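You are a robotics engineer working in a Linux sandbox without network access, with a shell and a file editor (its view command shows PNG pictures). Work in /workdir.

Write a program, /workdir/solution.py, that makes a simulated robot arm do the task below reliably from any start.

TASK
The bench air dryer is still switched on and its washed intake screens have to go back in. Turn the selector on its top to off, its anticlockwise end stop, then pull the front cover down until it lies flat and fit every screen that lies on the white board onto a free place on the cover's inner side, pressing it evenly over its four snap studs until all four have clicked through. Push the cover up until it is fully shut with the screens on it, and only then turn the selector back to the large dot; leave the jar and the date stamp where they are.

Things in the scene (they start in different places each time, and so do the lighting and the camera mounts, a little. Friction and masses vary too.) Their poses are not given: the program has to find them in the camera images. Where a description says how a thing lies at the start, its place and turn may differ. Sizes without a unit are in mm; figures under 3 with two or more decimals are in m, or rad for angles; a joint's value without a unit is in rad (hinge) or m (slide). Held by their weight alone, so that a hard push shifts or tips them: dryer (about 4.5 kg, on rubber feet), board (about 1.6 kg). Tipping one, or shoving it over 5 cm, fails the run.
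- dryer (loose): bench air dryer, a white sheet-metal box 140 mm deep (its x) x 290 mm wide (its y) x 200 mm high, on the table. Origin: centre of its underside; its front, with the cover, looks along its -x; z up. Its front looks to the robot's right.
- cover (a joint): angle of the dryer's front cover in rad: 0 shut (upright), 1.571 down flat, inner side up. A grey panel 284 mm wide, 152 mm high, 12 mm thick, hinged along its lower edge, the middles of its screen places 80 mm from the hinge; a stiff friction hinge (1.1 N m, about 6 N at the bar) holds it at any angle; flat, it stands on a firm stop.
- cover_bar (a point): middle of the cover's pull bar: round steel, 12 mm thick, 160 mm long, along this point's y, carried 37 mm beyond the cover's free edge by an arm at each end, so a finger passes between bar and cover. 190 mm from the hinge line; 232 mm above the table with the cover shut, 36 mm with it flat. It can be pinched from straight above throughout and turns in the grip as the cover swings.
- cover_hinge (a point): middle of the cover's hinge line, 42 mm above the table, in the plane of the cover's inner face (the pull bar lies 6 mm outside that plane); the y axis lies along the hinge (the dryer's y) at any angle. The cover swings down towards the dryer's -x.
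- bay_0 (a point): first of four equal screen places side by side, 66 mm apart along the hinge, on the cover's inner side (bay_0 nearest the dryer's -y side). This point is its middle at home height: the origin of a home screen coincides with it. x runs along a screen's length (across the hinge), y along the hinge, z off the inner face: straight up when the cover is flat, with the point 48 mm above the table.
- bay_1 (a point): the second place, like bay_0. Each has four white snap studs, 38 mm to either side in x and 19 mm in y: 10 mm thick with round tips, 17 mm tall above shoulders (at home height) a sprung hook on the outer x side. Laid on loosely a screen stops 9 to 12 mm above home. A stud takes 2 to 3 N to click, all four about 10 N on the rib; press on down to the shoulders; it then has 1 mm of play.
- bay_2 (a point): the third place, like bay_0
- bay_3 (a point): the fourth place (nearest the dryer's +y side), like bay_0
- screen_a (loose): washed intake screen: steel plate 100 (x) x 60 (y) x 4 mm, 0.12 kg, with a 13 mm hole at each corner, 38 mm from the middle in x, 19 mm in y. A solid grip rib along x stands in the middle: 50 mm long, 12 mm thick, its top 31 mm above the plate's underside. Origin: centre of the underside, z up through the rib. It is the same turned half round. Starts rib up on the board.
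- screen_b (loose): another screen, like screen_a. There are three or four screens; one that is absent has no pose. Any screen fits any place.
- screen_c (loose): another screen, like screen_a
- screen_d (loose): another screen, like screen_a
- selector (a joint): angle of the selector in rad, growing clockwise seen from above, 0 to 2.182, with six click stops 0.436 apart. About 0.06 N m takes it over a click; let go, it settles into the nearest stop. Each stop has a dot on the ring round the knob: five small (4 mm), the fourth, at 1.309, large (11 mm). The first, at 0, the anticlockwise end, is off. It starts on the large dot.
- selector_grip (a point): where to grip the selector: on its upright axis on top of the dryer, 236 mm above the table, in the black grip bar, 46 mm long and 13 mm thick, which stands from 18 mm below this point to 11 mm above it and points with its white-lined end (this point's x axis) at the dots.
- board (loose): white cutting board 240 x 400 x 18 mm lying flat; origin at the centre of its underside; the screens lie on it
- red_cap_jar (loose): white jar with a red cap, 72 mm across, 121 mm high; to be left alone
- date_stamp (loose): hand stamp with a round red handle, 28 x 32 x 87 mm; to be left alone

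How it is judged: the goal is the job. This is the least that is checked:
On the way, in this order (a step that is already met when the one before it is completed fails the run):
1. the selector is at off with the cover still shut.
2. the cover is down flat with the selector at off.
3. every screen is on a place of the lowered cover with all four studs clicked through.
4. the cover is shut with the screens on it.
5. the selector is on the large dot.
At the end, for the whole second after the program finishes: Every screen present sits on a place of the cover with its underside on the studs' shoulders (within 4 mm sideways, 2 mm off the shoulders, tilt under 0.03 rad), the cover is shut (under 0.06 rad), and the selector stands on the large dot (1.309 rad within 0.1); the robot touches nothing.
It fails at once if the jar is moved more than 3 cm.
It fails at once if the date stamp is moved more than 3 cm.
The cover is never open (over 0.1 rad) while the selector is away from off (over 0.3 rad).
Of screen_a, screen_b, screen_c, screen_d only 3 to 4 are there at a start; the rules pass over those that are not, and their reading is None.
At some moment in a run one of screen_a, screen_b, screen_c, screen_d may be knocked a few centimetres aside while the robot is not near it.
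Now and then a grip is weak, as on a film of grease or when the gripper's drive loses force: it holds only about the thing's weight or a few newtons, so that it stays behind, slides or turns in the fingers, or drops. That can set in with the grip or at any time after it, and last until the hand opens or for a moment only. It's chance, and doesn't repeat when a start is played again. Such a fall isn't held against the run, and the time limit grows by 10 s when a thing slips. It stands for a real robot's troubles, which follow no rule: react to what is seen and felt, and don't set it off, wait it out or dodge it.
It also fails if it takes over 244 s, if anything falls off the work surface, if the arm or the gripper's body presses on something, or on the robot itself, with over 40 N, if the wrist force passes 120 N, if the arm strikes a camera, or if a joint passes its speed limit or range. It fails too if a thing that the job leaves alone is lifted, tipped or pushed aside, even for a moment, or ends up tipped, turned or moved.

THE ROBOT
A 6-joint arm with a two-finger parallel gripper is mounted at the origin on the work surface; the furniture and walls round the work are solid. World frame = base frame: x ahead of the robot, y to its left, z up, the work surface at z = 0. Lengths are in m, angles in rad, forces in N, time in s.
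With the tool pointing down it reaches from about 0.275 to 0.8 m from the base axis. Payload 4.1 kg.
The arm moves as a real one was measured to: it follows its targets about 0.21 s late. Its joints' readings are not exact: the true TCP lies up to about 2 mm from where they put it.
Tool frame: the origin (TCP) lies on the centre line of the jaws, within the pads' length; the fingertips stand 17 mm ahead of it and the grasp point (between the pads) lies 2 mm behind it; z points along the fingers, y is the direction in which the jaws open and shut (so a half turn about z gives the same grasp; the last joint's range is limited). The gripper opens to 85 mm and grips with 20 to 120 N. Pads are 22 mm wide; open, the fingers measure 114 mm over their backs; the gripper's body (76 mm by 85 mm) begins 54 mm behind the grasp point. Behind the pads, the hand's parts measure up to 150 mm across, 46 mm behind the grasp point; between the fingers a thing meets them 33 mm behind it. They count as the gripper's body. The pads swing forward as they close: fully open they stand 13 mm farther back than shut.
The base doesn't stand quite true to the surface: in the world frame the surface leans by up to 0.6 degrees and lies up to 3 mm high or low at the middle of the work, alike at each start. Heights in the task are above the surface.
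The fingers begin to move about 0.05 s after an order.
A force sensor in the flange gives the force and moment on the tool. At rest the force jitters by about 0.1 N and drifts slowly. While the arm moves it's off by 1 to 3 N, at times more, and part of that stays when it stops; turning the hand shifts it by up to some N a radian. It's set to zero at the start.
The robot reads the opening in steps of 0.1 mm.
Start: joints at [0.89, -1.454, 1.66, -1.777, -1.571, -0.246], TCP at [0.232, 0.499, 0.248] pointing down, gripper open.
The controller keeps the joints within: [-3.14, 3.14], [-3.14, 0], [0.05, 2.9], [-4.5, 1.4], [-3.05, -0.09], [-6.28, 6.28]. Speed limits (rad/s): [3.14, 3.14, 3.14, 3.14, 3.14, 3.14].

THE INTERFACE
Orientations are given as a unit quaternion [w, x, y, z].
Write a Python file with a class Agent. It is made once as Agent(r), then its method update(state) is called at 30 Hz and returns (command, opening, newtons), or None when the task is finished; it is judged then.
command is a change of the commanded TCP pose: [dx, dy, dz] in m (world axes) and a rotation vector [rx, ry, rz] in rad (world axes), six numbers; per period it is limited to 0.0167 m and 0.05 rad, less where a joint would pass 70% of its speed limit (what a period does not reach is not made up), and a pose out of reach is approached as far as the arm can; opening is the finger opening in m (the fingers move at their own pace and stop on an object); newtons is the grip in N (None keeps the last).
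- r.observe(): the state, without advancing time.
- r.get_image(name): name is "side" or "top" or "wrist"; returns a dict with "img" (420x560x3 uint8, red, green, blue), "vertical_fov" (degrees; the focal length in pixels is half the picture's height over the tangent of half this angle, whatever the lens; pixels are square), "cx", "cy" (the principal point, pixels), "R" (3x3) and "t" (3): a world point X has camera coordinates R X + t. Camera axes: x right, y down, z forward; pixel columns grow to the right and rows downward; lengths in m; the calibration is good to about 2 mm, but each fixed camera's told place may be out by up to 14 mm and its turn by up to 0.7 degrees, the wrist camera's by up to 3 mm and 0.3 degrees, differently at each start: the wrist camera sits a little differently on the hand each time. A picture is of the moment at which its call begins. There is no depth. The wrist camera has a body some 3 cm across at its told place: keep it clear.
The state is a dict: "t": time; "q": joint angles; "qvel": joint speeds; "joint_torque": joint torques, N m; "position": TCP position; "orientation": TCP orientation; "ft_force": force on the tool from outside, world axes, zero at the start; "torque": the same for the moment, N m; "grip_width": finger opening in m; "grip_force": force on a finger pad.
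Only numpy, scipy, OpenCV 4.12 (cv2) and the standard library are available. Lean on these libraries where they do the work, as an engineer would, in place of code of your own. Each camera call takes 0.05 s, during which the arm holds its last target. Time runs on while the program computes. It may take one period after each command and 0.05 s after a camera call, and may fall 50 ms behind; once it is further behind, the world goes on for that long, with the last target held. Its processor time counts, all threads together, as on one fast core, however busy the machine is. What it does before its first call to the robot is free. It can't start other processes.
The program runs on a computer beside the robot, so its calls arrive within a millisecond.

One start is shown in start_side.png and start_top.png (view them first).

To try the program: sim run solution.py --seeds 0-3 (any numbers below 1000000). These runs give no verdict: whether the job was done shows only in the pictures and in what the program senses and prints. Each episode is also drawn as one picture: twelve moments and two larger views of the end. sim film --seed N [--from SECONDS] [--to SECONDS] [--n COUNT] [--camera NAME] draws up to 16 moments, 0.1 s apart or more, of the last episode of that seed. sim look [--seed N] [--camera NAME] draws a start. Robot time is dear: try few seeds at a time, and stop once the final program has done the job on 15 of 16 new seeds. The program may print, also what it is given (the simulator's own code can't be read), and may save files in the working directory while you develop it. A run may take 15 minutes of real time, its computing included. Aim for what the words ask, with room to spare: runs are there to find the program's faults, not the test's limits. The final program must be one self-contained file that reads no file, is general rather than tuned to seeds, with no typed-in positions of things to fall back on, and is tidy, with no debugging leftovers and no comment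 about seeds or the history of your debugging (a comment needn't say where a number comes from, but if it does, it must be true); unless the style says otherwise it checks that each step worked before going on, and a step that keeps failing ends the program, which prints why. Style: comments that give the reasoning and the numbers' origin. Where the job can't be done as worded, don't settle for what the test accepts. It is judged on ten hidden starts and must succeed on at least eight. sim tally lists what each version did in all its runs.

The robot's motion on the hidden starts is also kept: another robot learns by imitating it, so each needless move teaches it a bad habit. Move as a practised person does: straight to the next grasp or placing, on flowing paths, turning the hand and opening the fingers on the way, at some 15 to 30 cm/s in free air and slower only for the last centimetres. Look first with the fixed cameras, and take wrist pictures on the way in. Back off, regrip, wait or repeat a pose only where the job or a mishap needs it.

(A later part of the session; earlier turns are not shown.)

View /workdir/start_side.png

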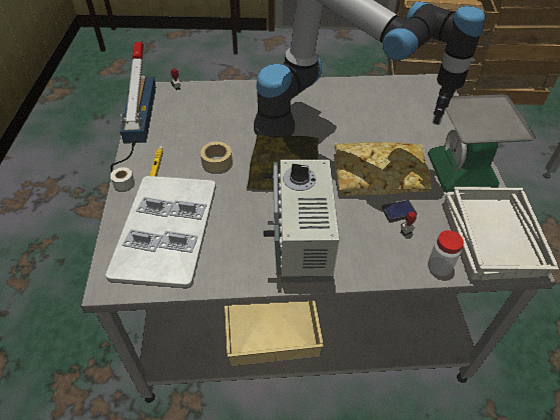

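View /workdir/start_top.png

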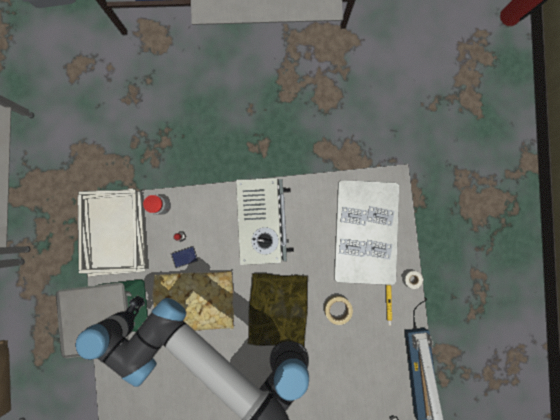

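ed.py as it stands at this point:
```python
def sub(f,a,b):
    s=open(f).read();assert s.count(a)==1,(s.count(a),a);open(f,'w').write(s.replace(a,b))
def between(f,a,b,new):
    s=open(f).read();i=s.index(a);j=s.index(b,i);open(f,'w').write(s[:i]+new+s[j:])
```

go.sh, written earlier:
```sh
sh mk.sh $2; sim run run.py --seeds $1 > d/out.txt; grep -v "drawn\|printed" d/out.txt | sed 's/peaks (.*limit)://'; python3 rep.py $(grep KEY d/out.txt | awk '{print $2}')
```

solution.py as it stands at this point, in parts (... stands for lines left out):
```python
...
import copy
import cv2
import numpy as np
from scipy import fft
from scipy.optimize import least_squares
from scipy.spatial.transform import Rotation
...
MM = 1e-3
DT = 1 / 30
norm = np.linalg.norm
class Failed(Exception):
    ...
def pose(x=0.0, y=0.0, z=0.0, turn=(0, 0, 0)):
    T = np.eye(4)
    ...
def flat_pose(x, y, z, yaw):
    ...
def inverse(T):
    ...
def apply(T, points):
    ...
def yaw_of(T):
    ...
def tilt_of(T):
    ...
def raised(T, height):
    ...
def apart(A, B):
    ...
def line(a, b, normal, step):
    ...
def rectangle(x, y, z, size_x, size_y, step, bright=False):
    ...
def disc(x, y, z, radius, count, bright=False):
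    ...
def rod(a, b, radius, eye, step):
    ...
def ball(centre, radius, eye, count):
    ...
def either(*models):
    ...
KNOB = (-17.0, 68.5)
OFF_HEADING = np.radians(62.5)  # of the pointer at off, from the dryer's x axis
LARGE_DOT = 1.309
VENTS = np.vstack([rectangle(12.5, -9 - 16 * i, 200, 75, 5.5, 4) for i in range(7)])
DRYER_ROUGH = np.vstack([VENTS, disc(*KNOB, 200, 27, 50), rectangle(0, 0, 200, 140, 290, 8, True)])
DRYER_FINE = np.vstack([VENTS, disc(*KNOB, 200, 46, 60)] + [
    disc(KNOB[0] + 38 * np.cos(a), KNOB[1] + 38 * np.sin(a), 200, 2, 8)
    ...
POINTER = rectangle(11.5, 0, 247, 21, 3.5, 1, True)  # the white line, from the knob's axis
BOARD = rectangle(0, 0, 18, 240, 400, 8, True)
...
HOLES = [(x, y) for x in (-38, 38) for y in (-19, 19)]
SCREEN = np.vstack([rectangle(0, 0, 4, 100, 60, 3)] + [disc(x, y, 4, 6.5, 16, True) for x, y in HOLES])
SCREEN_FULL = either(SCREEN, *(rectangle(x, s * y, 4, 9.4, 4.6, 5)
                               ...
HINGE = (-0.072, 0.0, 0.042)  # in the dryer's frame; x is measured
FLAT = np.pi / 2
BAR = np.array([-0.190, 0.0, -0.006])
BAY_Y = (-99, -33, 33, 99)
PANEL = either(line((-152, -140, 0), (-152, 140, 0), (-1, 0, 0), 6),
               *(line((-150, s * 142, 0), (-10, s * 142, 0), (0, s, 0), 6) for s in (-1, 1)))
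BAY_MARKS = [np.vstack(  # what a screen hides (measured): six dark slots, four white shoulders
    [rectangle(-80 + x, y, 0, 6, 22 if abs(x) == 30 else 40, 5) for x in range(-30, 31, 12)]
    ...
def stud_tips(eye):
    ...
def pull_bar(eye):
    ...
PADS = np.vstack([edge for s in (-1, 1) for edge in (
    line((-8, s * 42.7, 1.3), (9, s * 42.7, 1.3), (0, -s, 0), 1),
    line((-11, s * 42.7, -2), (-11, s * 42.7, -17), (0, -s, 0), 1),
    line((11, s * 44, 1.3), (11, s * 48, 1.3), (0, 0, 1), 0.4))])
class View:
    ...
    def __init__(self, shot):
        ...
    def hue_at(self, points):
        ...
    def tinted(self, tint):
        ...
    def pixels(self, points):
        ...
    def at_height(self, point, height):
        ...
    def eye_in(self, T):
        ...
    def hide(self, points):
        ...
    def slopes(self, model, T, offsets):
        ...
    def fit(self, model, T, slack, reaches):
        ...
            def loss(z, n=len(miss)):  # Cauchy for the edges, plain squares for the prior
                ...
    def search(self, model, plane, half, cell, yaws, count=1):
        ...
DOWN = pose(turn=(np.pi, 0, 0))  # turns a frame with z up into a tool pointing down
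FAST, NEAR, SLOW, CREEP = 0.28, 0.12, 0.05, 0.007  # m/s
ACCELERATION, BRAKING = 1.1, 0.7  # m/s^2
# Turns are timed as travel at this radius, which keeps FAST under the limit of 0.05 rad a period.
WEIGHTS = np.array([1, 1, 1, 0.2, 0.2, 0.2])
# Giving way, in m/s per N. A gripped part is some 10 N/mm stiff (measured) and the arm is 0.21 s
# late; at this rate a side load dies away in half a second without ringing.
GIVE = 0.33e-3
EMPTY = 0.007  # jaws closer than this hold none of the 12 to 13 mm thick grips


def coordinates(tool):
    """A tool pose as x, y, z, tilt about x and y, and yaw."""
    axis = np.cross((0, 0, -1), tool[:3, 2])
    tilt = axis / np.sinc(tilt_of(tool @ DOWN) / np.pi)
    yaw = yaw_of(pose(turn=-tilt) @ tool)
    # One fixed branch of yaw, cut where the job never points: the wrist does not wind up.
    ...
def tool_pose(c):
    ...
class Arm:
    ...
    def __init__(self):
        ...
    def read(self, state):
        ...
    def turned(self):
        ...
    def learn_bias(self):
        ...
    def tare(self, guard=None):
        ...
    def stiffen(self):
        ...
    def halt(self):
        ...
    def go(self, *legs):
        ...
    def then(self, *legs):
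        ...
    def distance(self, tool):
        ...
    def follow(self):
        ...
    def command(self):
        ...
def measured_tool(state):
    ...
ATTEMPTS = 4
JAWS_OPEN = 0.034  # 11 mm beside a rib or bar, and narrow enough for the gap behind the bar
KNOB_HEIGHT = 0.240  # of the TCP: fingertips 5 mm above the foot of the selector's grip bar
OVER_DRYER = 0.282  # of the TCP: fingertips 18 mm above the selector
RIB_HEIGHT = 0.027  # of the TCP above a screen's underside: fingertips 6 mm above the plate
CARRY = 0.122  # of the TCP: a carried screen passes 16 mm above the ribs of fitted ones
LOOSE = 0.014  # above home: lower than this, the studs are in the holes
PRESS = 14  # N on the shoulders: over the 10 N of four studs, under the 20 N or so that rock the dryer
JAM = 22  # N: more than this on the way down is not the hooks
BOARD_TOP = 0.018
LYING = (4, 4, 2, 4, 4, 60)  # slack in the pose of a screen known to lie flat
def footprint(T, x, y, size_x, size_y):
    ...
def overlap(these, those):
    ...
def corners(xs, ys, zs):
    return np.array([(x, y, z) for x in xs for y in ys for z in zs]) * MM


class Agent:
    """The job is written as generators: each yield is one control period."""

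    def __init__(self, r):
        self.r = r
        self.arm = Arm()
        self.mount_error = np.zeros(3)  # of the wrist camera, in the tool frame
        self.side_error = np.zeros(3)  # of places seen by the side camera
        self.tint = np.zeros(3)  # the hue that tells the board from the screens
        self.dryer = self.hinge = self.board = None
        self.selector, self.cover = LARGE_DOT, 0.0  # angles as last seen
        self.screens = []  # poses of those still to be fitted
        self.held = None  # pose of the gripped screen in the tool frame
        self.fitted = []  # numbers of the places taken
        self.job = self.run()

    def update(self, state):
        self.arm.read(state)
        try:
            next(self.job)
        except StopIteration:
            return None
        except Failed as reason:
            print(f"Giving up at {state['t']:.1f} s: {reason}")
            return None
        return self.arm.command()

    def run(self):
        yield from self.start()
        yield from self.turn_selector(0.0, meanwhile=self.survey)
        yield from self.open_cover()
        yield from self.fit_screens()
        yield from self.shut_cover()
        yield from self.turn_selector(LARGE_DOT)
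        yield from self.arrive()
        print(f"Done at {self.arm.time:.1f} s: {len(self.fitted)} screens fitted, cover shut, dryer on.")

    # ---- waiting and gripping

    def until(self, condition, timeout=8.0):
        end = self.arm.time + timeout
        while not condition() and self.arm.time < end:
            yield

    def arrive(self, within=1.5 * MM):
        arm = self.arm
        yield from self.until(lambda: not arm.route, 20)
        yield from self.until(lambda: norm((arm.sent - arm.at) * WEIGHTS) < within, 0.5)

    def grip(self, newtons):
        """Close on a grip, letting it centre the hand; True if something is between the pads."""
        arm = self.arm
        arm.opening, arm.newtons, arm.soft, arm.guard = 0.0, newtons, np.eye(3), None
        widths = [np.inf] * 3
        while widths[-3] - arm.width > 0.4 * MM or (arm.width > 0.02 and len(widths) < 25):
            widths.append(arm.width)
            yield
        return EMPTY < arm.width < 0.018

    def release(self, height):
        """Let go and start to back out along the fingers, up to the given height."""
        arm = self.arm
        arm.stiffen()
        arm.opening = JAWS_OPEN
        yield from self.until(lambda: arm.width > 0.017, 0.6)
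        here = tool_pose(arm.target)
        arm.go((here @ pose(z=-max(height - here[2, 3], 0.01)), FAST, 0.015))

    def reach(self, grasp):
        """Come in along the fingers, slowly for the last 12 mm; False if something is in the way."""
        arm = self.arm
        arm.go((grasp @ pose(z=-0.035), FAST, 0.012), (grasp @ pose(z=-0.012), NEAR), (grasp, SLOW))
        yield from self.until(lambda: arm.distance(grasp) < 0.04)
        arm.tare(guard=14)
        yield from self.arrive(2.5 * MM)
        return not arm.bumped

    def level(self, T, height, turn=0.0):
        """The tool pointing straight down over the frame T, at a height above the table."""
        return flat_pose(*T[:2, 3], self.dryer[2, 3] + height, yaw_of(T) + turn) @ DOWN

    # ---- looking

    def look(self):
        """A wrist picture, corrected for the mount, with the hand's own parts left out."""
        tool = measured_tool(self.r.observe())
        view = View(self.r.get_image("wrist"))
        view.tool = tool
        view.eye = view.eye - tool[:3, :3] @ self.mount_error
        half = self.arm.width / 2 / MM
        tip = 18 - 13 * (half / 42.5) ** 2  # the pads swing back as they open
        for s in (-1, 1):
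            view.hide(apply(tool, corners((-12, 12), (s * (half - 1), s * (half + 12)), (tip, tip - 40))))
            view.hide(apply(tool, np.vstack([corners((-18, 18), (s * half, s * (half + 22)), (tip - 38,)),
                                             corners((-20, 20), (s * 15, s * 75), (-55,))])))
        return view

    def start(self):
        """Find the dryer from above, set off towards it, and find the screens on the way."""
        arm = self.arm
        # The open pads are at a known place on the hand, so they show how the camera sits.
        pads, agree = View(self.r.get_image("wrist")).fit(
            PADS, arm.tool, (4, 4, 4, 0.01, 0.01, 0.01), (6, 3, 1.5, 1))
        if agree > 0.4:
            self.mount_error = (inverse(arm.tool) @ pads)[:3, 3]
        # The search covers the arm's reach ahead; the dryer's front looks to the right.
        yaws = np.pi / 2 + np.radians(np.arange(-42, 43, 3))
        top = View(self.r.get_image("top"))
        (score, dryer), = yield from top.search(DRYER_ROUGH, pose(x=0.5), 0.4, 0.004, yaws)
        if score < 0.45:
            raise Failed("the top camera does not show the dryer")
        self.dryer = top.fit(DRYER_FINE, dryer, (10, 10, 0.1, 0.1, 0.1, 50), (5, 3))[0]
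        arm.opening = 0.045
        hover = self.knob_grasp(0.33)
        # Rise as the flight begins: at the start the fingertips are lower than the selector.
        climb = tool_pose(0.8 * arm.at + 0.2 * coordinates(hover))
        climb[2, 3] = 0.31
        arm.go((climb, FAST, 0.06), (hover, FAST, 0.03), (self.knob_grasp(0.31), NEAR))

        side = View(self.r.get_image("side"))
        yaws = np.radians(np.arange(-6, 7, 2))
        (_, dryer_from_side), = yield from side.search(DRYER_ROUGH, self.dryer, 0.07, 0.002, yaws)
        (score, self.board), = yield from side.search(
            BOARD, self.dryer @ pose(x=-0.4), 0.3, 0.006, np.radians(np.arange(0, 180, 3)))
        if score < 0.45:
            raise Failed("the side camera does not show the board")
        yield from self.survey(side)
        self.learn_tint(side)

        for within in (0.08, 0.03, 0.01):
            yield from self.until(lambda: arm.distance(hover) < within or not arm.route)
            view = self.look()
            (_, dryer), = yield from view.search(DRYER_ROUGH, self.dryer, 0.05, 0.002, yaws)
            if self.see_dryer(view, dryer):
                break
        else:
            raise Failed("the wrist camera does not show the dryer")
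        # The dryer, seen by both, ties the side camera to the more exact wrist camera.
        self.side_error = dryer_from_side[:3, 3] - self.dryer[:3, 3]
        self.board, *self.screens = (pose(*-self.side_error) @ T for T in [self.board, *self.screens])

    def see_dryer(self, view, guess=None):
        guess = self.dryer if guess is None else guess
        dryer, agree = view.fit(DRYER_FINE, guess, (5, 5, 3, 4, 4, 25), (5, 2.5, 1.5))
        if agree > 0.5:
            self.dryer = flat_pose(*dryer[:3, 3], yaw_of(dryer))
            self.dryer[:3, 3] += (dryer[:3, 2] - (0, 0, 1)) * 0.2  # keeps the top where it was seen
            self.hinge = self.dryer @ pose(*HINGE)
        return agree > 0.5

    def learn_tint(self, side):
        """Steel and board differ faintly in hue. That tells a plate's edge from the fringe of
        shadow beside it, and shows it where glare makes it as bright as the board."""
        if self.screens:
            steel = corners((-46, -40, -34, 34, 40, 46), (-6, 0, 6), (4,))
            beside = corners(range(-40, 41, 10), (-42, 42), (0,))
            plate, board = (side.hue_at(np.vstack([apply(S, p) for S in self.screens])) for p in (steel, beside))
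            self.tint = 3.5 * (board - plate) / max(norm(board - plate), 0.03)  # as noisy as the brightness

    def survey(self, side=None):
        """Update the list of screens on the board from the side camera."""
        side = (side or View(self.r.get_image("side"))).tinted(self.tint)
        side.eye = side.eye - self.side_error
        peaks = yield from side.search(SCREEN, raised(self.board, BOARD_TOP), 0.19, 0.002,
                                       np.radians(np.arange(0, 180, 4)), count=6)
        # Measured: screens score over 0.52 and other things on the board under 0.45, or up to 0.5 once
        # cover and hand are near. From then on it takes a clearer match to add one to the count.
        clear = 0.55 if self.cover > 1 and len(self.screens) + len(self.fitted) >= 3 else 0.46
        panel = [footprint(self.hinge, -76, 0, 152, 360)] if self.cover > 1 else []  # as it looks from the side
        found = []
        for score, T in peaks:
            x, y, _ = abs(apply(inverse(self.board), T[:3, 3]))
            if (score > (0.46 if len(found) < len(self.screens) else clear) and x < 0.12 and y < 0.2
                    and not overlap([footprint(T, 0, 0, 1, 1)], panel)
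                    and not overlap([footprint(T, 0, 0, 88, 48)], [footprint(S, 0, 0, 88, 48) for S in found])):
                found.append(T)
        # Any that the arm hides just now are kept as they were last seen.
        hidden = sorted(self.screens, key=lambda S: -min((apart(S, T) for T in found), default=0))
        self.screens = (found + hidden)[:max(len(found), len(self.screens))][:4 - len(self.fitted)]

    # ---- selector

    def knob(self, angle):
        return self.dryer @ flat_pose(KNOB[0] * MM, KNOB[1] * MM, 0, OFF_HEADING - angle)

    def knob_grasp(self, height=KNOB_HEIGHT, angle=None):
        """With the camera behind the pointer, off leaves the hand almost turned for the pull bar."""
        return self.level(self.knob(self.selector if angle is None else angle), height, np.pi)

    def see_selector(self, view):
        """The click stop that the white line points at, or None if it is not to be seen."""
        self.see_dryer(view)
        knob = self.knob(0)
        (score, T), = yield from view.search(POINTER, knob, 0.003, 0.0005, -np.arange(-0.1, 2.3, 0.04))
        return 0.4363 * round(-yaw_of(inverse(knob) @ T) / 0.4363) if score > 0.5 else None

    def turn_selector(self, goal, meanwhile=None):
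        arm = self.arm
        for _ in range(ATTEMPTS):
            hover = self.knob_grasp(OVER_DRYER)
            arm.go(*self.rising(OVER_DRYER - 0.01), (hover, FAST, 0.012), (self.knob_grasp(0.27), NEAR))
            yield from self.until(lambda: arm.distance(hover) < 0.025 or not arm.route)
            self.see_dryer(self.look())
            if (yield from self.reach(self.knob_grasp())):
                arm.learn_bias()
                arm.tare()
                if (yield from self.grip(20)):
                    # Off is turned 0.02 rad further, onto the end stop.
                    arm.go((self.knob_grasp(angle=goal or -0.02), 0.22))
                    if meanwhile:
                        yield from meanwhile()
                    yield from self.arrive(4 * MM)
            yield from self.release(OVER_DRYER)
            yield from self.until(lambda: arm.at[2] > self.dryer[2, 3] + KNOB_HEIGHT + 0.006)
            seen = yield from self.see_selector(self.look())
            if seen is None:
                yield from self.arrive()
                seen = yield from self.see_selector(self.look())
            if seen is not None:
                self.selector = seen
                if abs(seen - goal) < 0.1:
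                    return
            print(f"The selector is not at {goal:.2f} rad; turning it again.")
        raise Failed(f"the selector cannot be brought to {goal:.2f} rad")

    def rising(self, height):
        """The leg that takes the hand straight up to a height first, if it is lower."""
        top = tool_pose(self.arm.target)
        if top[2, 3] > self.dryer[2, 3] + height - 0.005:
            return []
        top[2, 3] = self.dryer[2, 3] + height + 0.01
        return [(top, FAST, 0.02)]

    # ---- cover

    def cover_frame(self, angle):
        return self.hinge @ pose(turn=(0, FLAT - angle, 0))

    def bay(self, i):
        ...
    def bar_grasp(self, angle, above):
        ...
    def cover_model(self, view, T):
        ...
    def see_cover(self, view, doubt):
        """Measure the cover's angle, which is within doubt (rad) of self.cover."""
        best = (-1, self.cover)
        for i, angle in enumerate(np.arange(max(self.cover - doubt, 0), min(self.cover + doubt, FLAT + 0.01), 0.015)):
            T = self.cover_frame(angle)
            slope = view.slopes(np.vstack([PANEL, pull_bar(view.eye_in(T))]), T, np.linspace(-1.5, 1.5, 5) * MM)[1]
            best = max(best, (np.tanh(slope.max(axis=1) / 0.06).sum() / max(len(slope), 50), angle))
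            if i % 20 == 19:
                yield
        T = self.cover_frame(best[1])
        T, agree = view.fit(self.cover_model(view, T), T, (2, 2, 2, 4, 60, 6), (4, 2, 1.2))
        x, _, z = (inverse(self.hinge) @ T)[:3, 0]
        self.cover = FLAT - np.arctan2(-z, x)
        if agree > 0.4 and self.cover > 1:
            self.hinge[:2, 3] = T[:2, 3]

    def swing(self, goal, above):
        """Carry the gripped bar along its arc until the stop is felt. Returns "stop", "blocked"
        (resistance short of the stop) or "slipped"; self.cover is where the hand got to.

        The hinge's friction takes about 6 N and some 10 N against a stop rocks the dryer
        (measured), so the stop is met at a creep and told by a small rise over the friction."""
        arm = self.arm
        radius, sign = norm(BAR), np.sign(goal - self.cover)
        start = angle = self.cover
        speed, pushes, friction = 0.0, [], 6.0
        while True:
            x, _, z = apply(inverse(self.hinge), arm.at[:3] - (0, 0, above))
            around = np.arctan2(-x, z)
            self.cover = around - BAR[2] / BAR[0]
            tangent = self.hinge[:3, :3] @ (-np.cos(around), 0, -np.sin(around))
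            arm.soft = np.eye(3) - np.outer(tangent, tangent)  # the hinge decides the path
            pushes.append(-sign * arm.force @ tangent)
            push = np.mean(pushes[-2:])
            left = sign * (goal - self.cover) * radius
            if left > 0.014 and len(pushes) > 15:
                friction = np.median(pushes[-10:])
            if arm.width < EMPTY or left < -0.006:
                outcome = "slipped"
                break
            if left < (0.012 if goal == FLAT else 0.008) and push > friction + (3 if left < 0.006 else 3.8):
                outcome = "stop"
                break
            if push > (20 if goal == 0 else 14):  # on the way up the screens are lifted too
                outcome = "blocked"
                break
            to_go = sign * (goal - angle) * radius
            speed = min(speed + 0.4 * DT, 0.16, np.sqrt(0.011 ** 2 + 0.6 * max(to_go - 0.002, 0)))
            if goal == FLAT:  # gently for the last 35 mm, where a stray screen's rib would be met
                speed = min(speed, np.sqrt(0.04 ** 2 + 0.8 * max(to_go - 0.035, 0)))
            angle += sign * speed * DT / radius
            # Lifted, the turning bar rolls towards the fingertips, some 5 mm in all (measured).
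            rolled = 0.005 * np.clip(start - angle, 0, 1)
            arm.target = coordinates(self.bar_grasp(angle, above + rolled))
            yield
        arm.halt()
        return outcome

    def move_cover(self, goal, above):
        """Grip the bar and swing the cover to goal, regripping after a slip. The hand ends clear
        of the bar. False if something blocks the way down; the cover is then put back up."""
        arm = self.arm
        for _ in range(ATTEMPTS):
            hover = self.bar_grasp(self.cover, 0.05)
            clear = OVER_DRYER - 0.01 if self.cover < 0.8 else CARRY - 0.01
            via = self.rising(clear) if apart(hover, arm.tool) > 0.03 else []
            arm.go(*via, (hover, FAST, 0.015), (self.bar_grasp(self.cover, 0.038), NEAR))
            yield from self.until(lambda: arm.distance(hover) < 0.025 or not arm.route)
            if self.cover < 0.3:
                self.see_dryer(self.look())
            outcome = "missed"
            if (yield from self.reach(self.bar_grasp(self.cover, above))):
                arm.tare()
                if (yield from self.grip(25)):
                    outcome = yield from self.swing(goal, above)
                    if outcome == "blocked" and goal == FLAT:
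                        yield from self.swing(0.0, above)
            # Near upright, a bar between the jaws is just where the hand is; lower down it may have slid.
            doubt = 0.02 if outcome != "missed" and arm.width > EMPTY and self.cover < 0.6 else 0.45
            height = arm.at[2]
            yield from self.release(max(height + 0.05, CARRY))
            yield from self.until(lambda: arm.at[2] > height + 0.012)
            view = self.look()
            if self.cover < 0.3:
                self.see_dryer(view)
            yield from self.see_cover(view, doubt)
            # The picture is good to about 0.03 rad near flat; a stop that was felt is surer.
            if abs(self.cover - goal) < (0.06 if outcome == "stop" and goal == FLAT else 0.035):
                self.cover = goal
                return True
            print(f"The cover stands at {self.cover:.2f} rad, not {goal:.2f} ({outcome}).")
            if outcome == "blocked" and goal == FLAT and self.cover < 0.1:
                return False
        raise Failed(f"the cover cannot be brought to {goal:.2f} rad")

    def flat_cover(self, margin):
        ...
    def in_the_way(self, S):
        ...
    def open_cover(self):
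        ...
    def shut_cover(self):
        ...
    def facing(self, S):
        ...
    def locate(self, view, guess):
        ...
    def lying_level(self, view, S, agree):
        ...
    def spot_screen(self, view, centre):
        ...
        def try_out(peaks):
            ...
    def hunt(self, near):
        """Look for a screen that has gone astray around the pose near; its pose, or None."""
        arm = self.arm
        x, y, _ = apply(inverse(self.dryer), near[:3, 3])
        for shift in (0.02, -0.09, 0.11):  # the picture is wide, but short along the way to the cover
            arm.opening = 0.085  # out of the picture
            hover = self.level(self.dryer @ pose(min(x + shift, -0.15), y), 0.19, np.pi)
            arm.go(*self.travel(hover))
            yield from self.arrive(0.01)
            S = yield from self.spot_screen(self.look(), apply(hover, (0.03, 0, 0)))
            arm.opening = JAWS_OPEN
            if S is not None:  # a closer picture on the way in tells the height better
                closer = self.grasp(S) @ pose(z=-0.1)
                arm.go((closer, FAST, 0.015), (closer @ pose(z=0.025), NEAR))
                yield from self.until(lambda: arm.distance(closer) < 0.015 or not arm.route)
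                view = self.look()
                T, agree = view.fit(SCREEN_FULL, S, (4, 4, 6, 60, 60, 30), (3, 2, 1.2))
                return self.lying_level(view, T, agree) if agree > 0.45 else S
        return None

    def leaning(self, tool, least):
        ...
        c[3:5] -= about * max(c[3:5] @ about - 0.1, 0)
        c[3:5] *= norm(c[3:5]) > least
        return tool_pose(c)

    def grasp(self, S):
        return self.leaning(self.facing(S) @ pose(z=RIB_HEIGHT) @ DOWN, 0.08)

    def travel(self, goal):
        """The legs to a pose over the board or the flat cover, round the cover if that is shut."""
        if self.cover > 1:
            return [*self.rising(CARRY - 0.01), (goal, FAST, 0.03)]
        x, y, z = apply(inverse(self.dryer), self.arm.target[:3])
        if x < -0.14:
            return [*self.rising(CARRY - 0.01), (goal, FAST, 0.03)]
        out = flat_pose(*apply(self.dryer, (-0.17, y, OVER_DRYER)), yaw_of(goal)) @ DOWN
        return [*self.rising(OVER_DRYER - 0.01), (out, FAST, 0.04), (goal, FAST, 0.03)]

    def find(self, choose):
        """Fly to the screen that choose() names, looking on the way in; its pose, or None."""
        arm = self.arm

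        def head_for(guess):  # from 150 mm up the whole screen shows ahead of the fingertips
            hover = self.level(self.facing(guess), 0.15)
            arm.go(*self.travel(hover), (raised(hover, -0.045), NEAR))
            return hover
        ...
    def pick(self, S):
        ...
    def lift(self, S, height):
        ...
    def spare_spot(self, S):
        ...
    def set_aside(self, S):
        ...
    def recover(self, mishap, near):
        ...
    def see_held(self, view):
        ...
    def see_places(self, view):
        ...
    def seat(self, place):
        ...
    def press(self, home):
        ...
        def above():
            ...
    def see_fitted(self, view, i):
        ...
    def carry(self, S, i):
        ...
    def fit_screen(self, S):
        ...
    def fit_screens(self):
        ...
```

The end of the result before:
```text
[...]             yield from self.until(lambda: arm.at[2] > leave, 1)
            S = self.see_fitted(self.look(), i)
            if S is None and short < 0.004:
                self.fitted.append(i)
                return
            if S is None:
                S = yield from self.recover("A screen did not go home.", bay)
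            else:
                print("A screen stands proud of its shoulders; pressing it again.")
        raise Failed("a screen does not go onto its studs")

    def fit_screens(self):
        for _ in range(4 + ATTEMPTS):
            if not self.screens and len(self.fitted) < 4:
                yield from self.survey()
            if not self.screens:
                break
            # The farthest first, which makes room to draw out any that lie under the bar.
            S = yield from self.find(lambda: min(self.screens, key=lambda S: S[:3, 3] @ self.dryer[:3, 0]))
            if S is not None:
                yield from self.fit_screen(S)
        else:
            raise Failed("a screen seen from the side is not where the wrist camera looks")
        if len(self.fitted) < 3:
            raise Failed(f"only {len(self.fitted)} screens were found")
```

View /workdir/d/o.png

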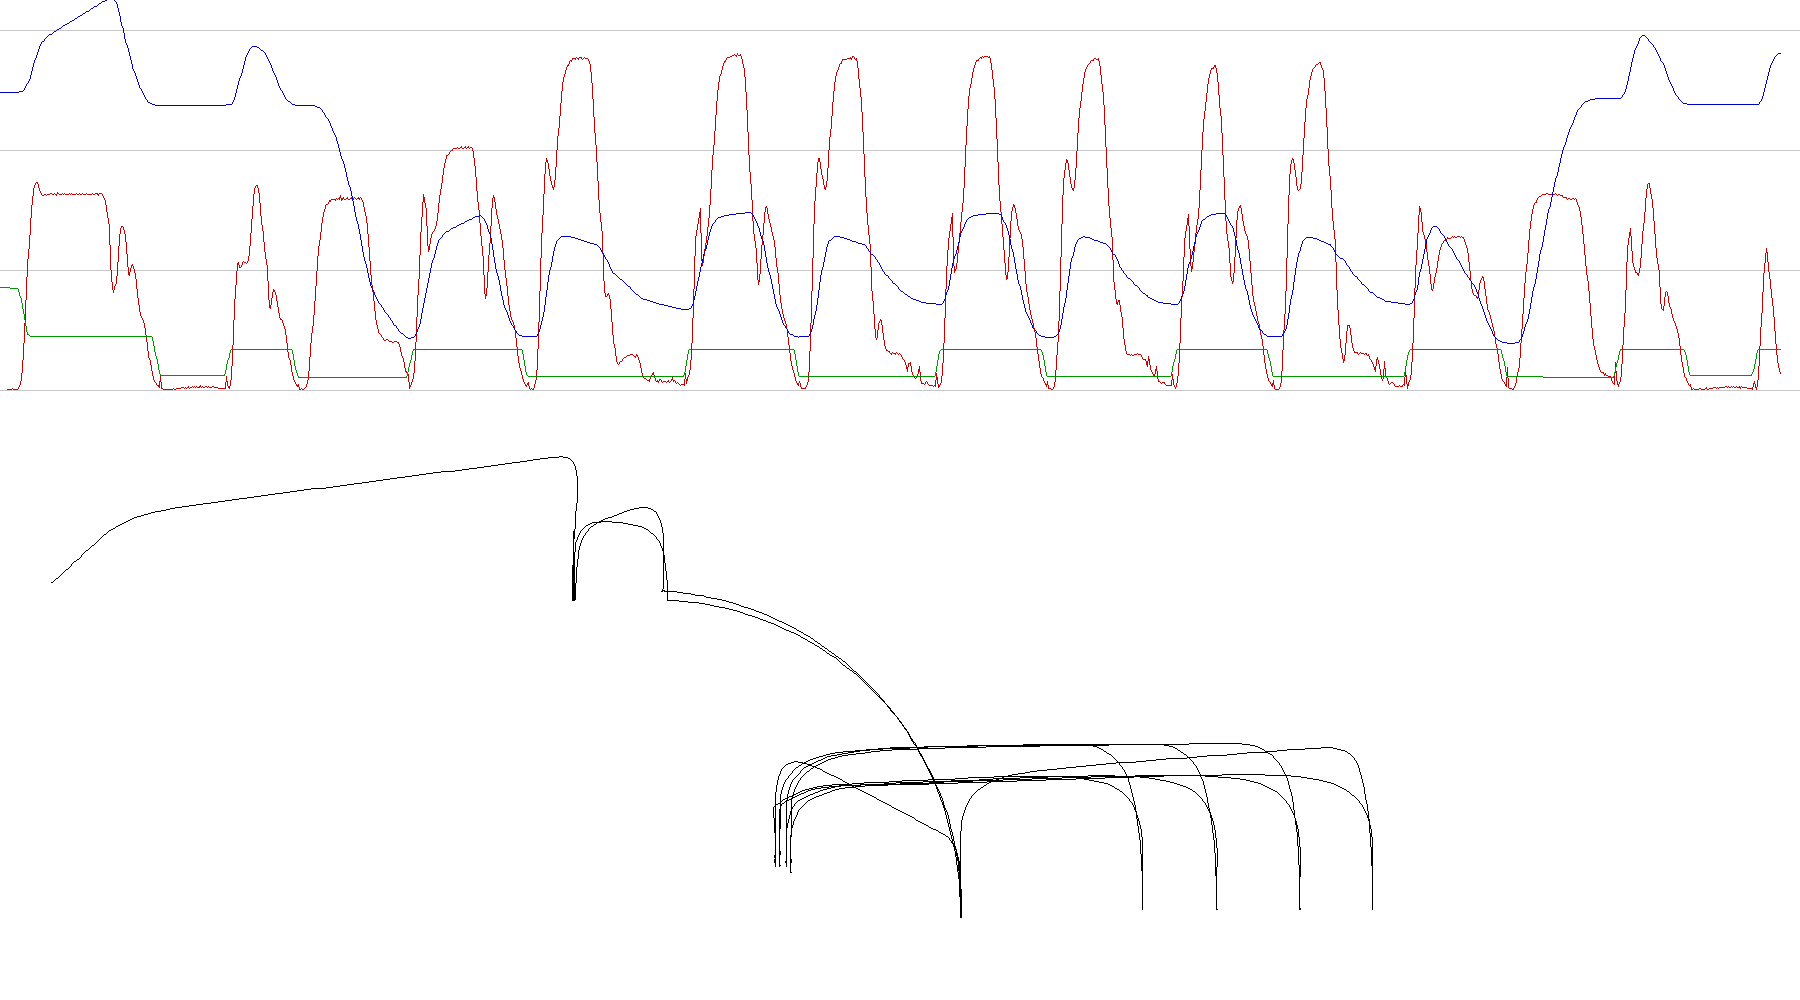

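```bash
cd /workdir; python3 - <<'E'
from ed import *
between('p2.py','    def travel(','    def find(','''    def travel(self, goal):
        """The legs to a pose; while the cover is up, the way between dryer and board leads over it."""
        start, end = (apply(inverse(self.dryer), p) for p in (self.arm.target[:3], goal[:3, 3]))
        if self.cover > 0.8 or max(start[0], end[0]) < -0.15:
            return [*self.rising(CARRY), (goal, FAST, 0.025)]
        if min(start[0], end[0]) > -0.15:
            return [*self.rising(OVER_DRYER), (goal, FAST, 0.012)]
        share = (-0.16 - start[0]) / (end[0] - start[0])
        over = tool_pose(self.arm.target + np.clip(share, 0, 1) * (coordinates(goal) - self.arm.target))
        over[2, 3] = self.dryer[2, 3] + OVER_DRYER
        return [*self.rising(OVER_DRYER if start[0] > end[0] else CARRY), (over, FAST, 0.035), (goal, FAST, 0.02)]

''')
s=open('p2.py').read()
i=s.index('    def rising(');j=s.index('    # ---- cover');s=s[:i]+s[j:]
i=s.index('    def travel(');j=s.index('    def find(');tr=s[i:j];s=s[:i]+s[j:]
s=s.replace('    # ---- looking\n','''    def rising(self, height):
        """The leg that takes the hand straight up to a height first, if it is well below it."""
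        top = tool_pose(self.arm.target)
        if top[2, 3] > self.dryer[2, 3] + height - 0.015:
            return []
        top[2, 3] = self.dryer[2, 3] + height
        return [(top, FAST, 0.02)]

'''+tr+'    # ---- looking\n').replace('# ---- waiting and gripping','# ---- moving and gripping')
open('p2.py','w').write(s)
sub('p2.py','arm.go(*self.rising(OVER_DRYER - 0.01), (hover, FAST, 0.012), (self.knob','arm.go(*self.travel(hover), (self.knob')
between('p2.py','            clear = OVER_DRYER','            yield from self.until(lambda: arm.distance(hover)','''            legs = self.travel(hover) if apart(hover, arm.tool) > 0.06 else [(hover, FAST, 0.015)]
            arm.go(*legs, (self.bar_grasp(self.cover, 0.038), NEAR))
''')
sub('p2.py','if arm.width < EMPTY or left < -0.006:','if not EMPTY < arm.width < PRISED or left < -0.006:')
sub('p2.py','outcome != "missed" and arm.width > EMPTY and','outcome != "missed" and EMPTY < arm.width < PRISED and')
sub('p2.py','return EMPTY < arm.width < 0.018','return EMPTY < arm.width < PRISED')
sub('p2.py','mm thick grips\n','mm thick grips\nPRISED = 0.017  # and wider than this they do not hold one squarely\n')
sub('p2.py','lambda: arm.width > 0.017, 0.6','lambda: arm.width > PRISED, 0.6')
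sub('p2.py','''            hover = self.level(self.dryer @ pose(min(x + shift, -0.15), y), 0.19, np.pi)''','''            hover = self.level(self.dryer @ pose(min(x + shift, nearest), y), 0.19, np.pi)''')
sub('p2.py','''        for shift in (0.02,''','''        nearest = -0.15 if self.cover > 1 else -0.18  # to the dryer; a shut cover's feet stick out
        for shift in (0.02,''')
sub('p2.py','''        if agree > 0.4 and self.cover > 1:
            self.hinge''','''        if agree > 0.4 and self.cover > 1:  # nearer the places than the dryer's top is
            self.hinge''')
E
cat > inj3.py <<'E'
_P=_A.press;_n=[0]
def _press(s,home):
    _n[0]+=1;n=len(s.fitted);first=('p%d'%n) not in s.__dict__;s.__dict__['p%d'%n]=1
    if first and n==0:
        print('inject early stop');s.arm.go((raised(home,.021),NEAR),(raised(home,.011),.03));yield from s.arrive();return 0.
    if first and n in(1,2):
        e=(.004,.009)[n-1]*(s.dryer[:3,0] if s.board[0,3]*1e6%2<1 else s.dryer[:3,1]);print('inject offset',np.round(e,4));home=pose(*e)@home
    return (yield from _P(s,home))
_A.press=_press
E
sh go.sh 26,16,1 inj3.py
```

```text
seed 26: ran (58.68 s)
   {'wrist_N': 24.47, 'joint_speed': 0.46}
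    A screen has slipped out of the fingers. Looking where it lies.
    inject early stop
    A screen stands proud of its shoulders; pressing it again.
    inject offset [-0.0007  0.0039  0.    ]
    inject offset [-0.0016  0.0089  0.    ]
    The screen stands on the studs' tips; lifting it to line up again.
    Done at 57.3 s: 3 screens fitted, cover shut, dryer on.
    KEY r623
seed 16: ran (47.55 s)
   {'wrist_N': 24.1, 'joint_speed': 0.45}
    inject early stop
    A screen stands proud of its shoulders; pressing it again.
    inject offset [-0.0001  0.004   0.    ]
    inject offset [-0.0003  0.009   0.    ]
    The screen stands on the studs' tips; lifting it to line up again.
    Done at 46.1 s: 3 screens fitted, cover shut, dryer on.
    KEY r77380
seed 1: ran (47.05 s)
   {'wrist_N': 22.85, 'joint_speed': 0.46}
    inject early stop
    A screen stands proud of its shoulders; pressing it again.
    inject offset [-0.0008  0.0039  0.    ]
    inject offset [-0.0019  0.0088  0.    ]
    The screen stands on the studs' tips; lifting it to line up again.
    Done at 45.6 s: 3 screens fitted, cover shut, dryer on.
    KEY r66841
3 run
r623 {'fit_/press': (21, 44.0), 'fit_/carry': (28, 44.0)} WEAK [(10.2, 'set_aside', 11.0)] [(10.4, 'set_aside', 3.9)] 6
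   cover [('1.593', '1.567'), ('-0.008', '-0.010')] sel ['0.88', '0.8'] loc ['0.61', '0.68', '0.65', '0.61'] aside 2
   fitted [(-0.5, 0.1, 2.9, 0.44, 0.73), (0.8, 0.5, 1.9, 0.74, 0.59), (2.2, 0.7, 1.1, 0.77, 0.44), (-0.1, 0.6, 1.0, 0.76, 0.59)] held ['0.85', '0.76', '0.77', '0.88']
r77380 {'fit_/carry': (27, 32.9)} WEAK [] [] 0
   cover [('1.556', '1.552'), ('-0.008', '-0.012')] sel ['0.81', '0.77'] loc ['0.53', '0.49', '0.48'] aside 0
   fitted [(-0.4, -0.6, 1.7, 0.47, 0.83), (0.3, 0.3, -0.1, 0.82, 0.5), (-0.9, 0.2, 0.6, 0.84, 0.5), (-0.2, 0.5, 0.3, 0.74, 0.6)] held ['0.84', '0.91', '0.82', '0.81']
r66841 {'fit_/carry': (26, 32.4)} WEAK [] [] 0
   cover [('1.553', '1.560'), ('-0.016', '-0.011')] sel ['0.82', '0.78'] loc ['0.72', '0.69', '0.66'] aside 0
   fitted [(-0.4, -0.4, 1.7, 0.47, 0.82), (0.5, 0.7, 0.2, 0.78, 0.51), (-0.9, 0.3, 0.7, 0.79, 0.48), (-0.1, 0.5, 0.1, 0.8, 0.54)] held ['0.86', '0.86', '0.90', '0.89']
```

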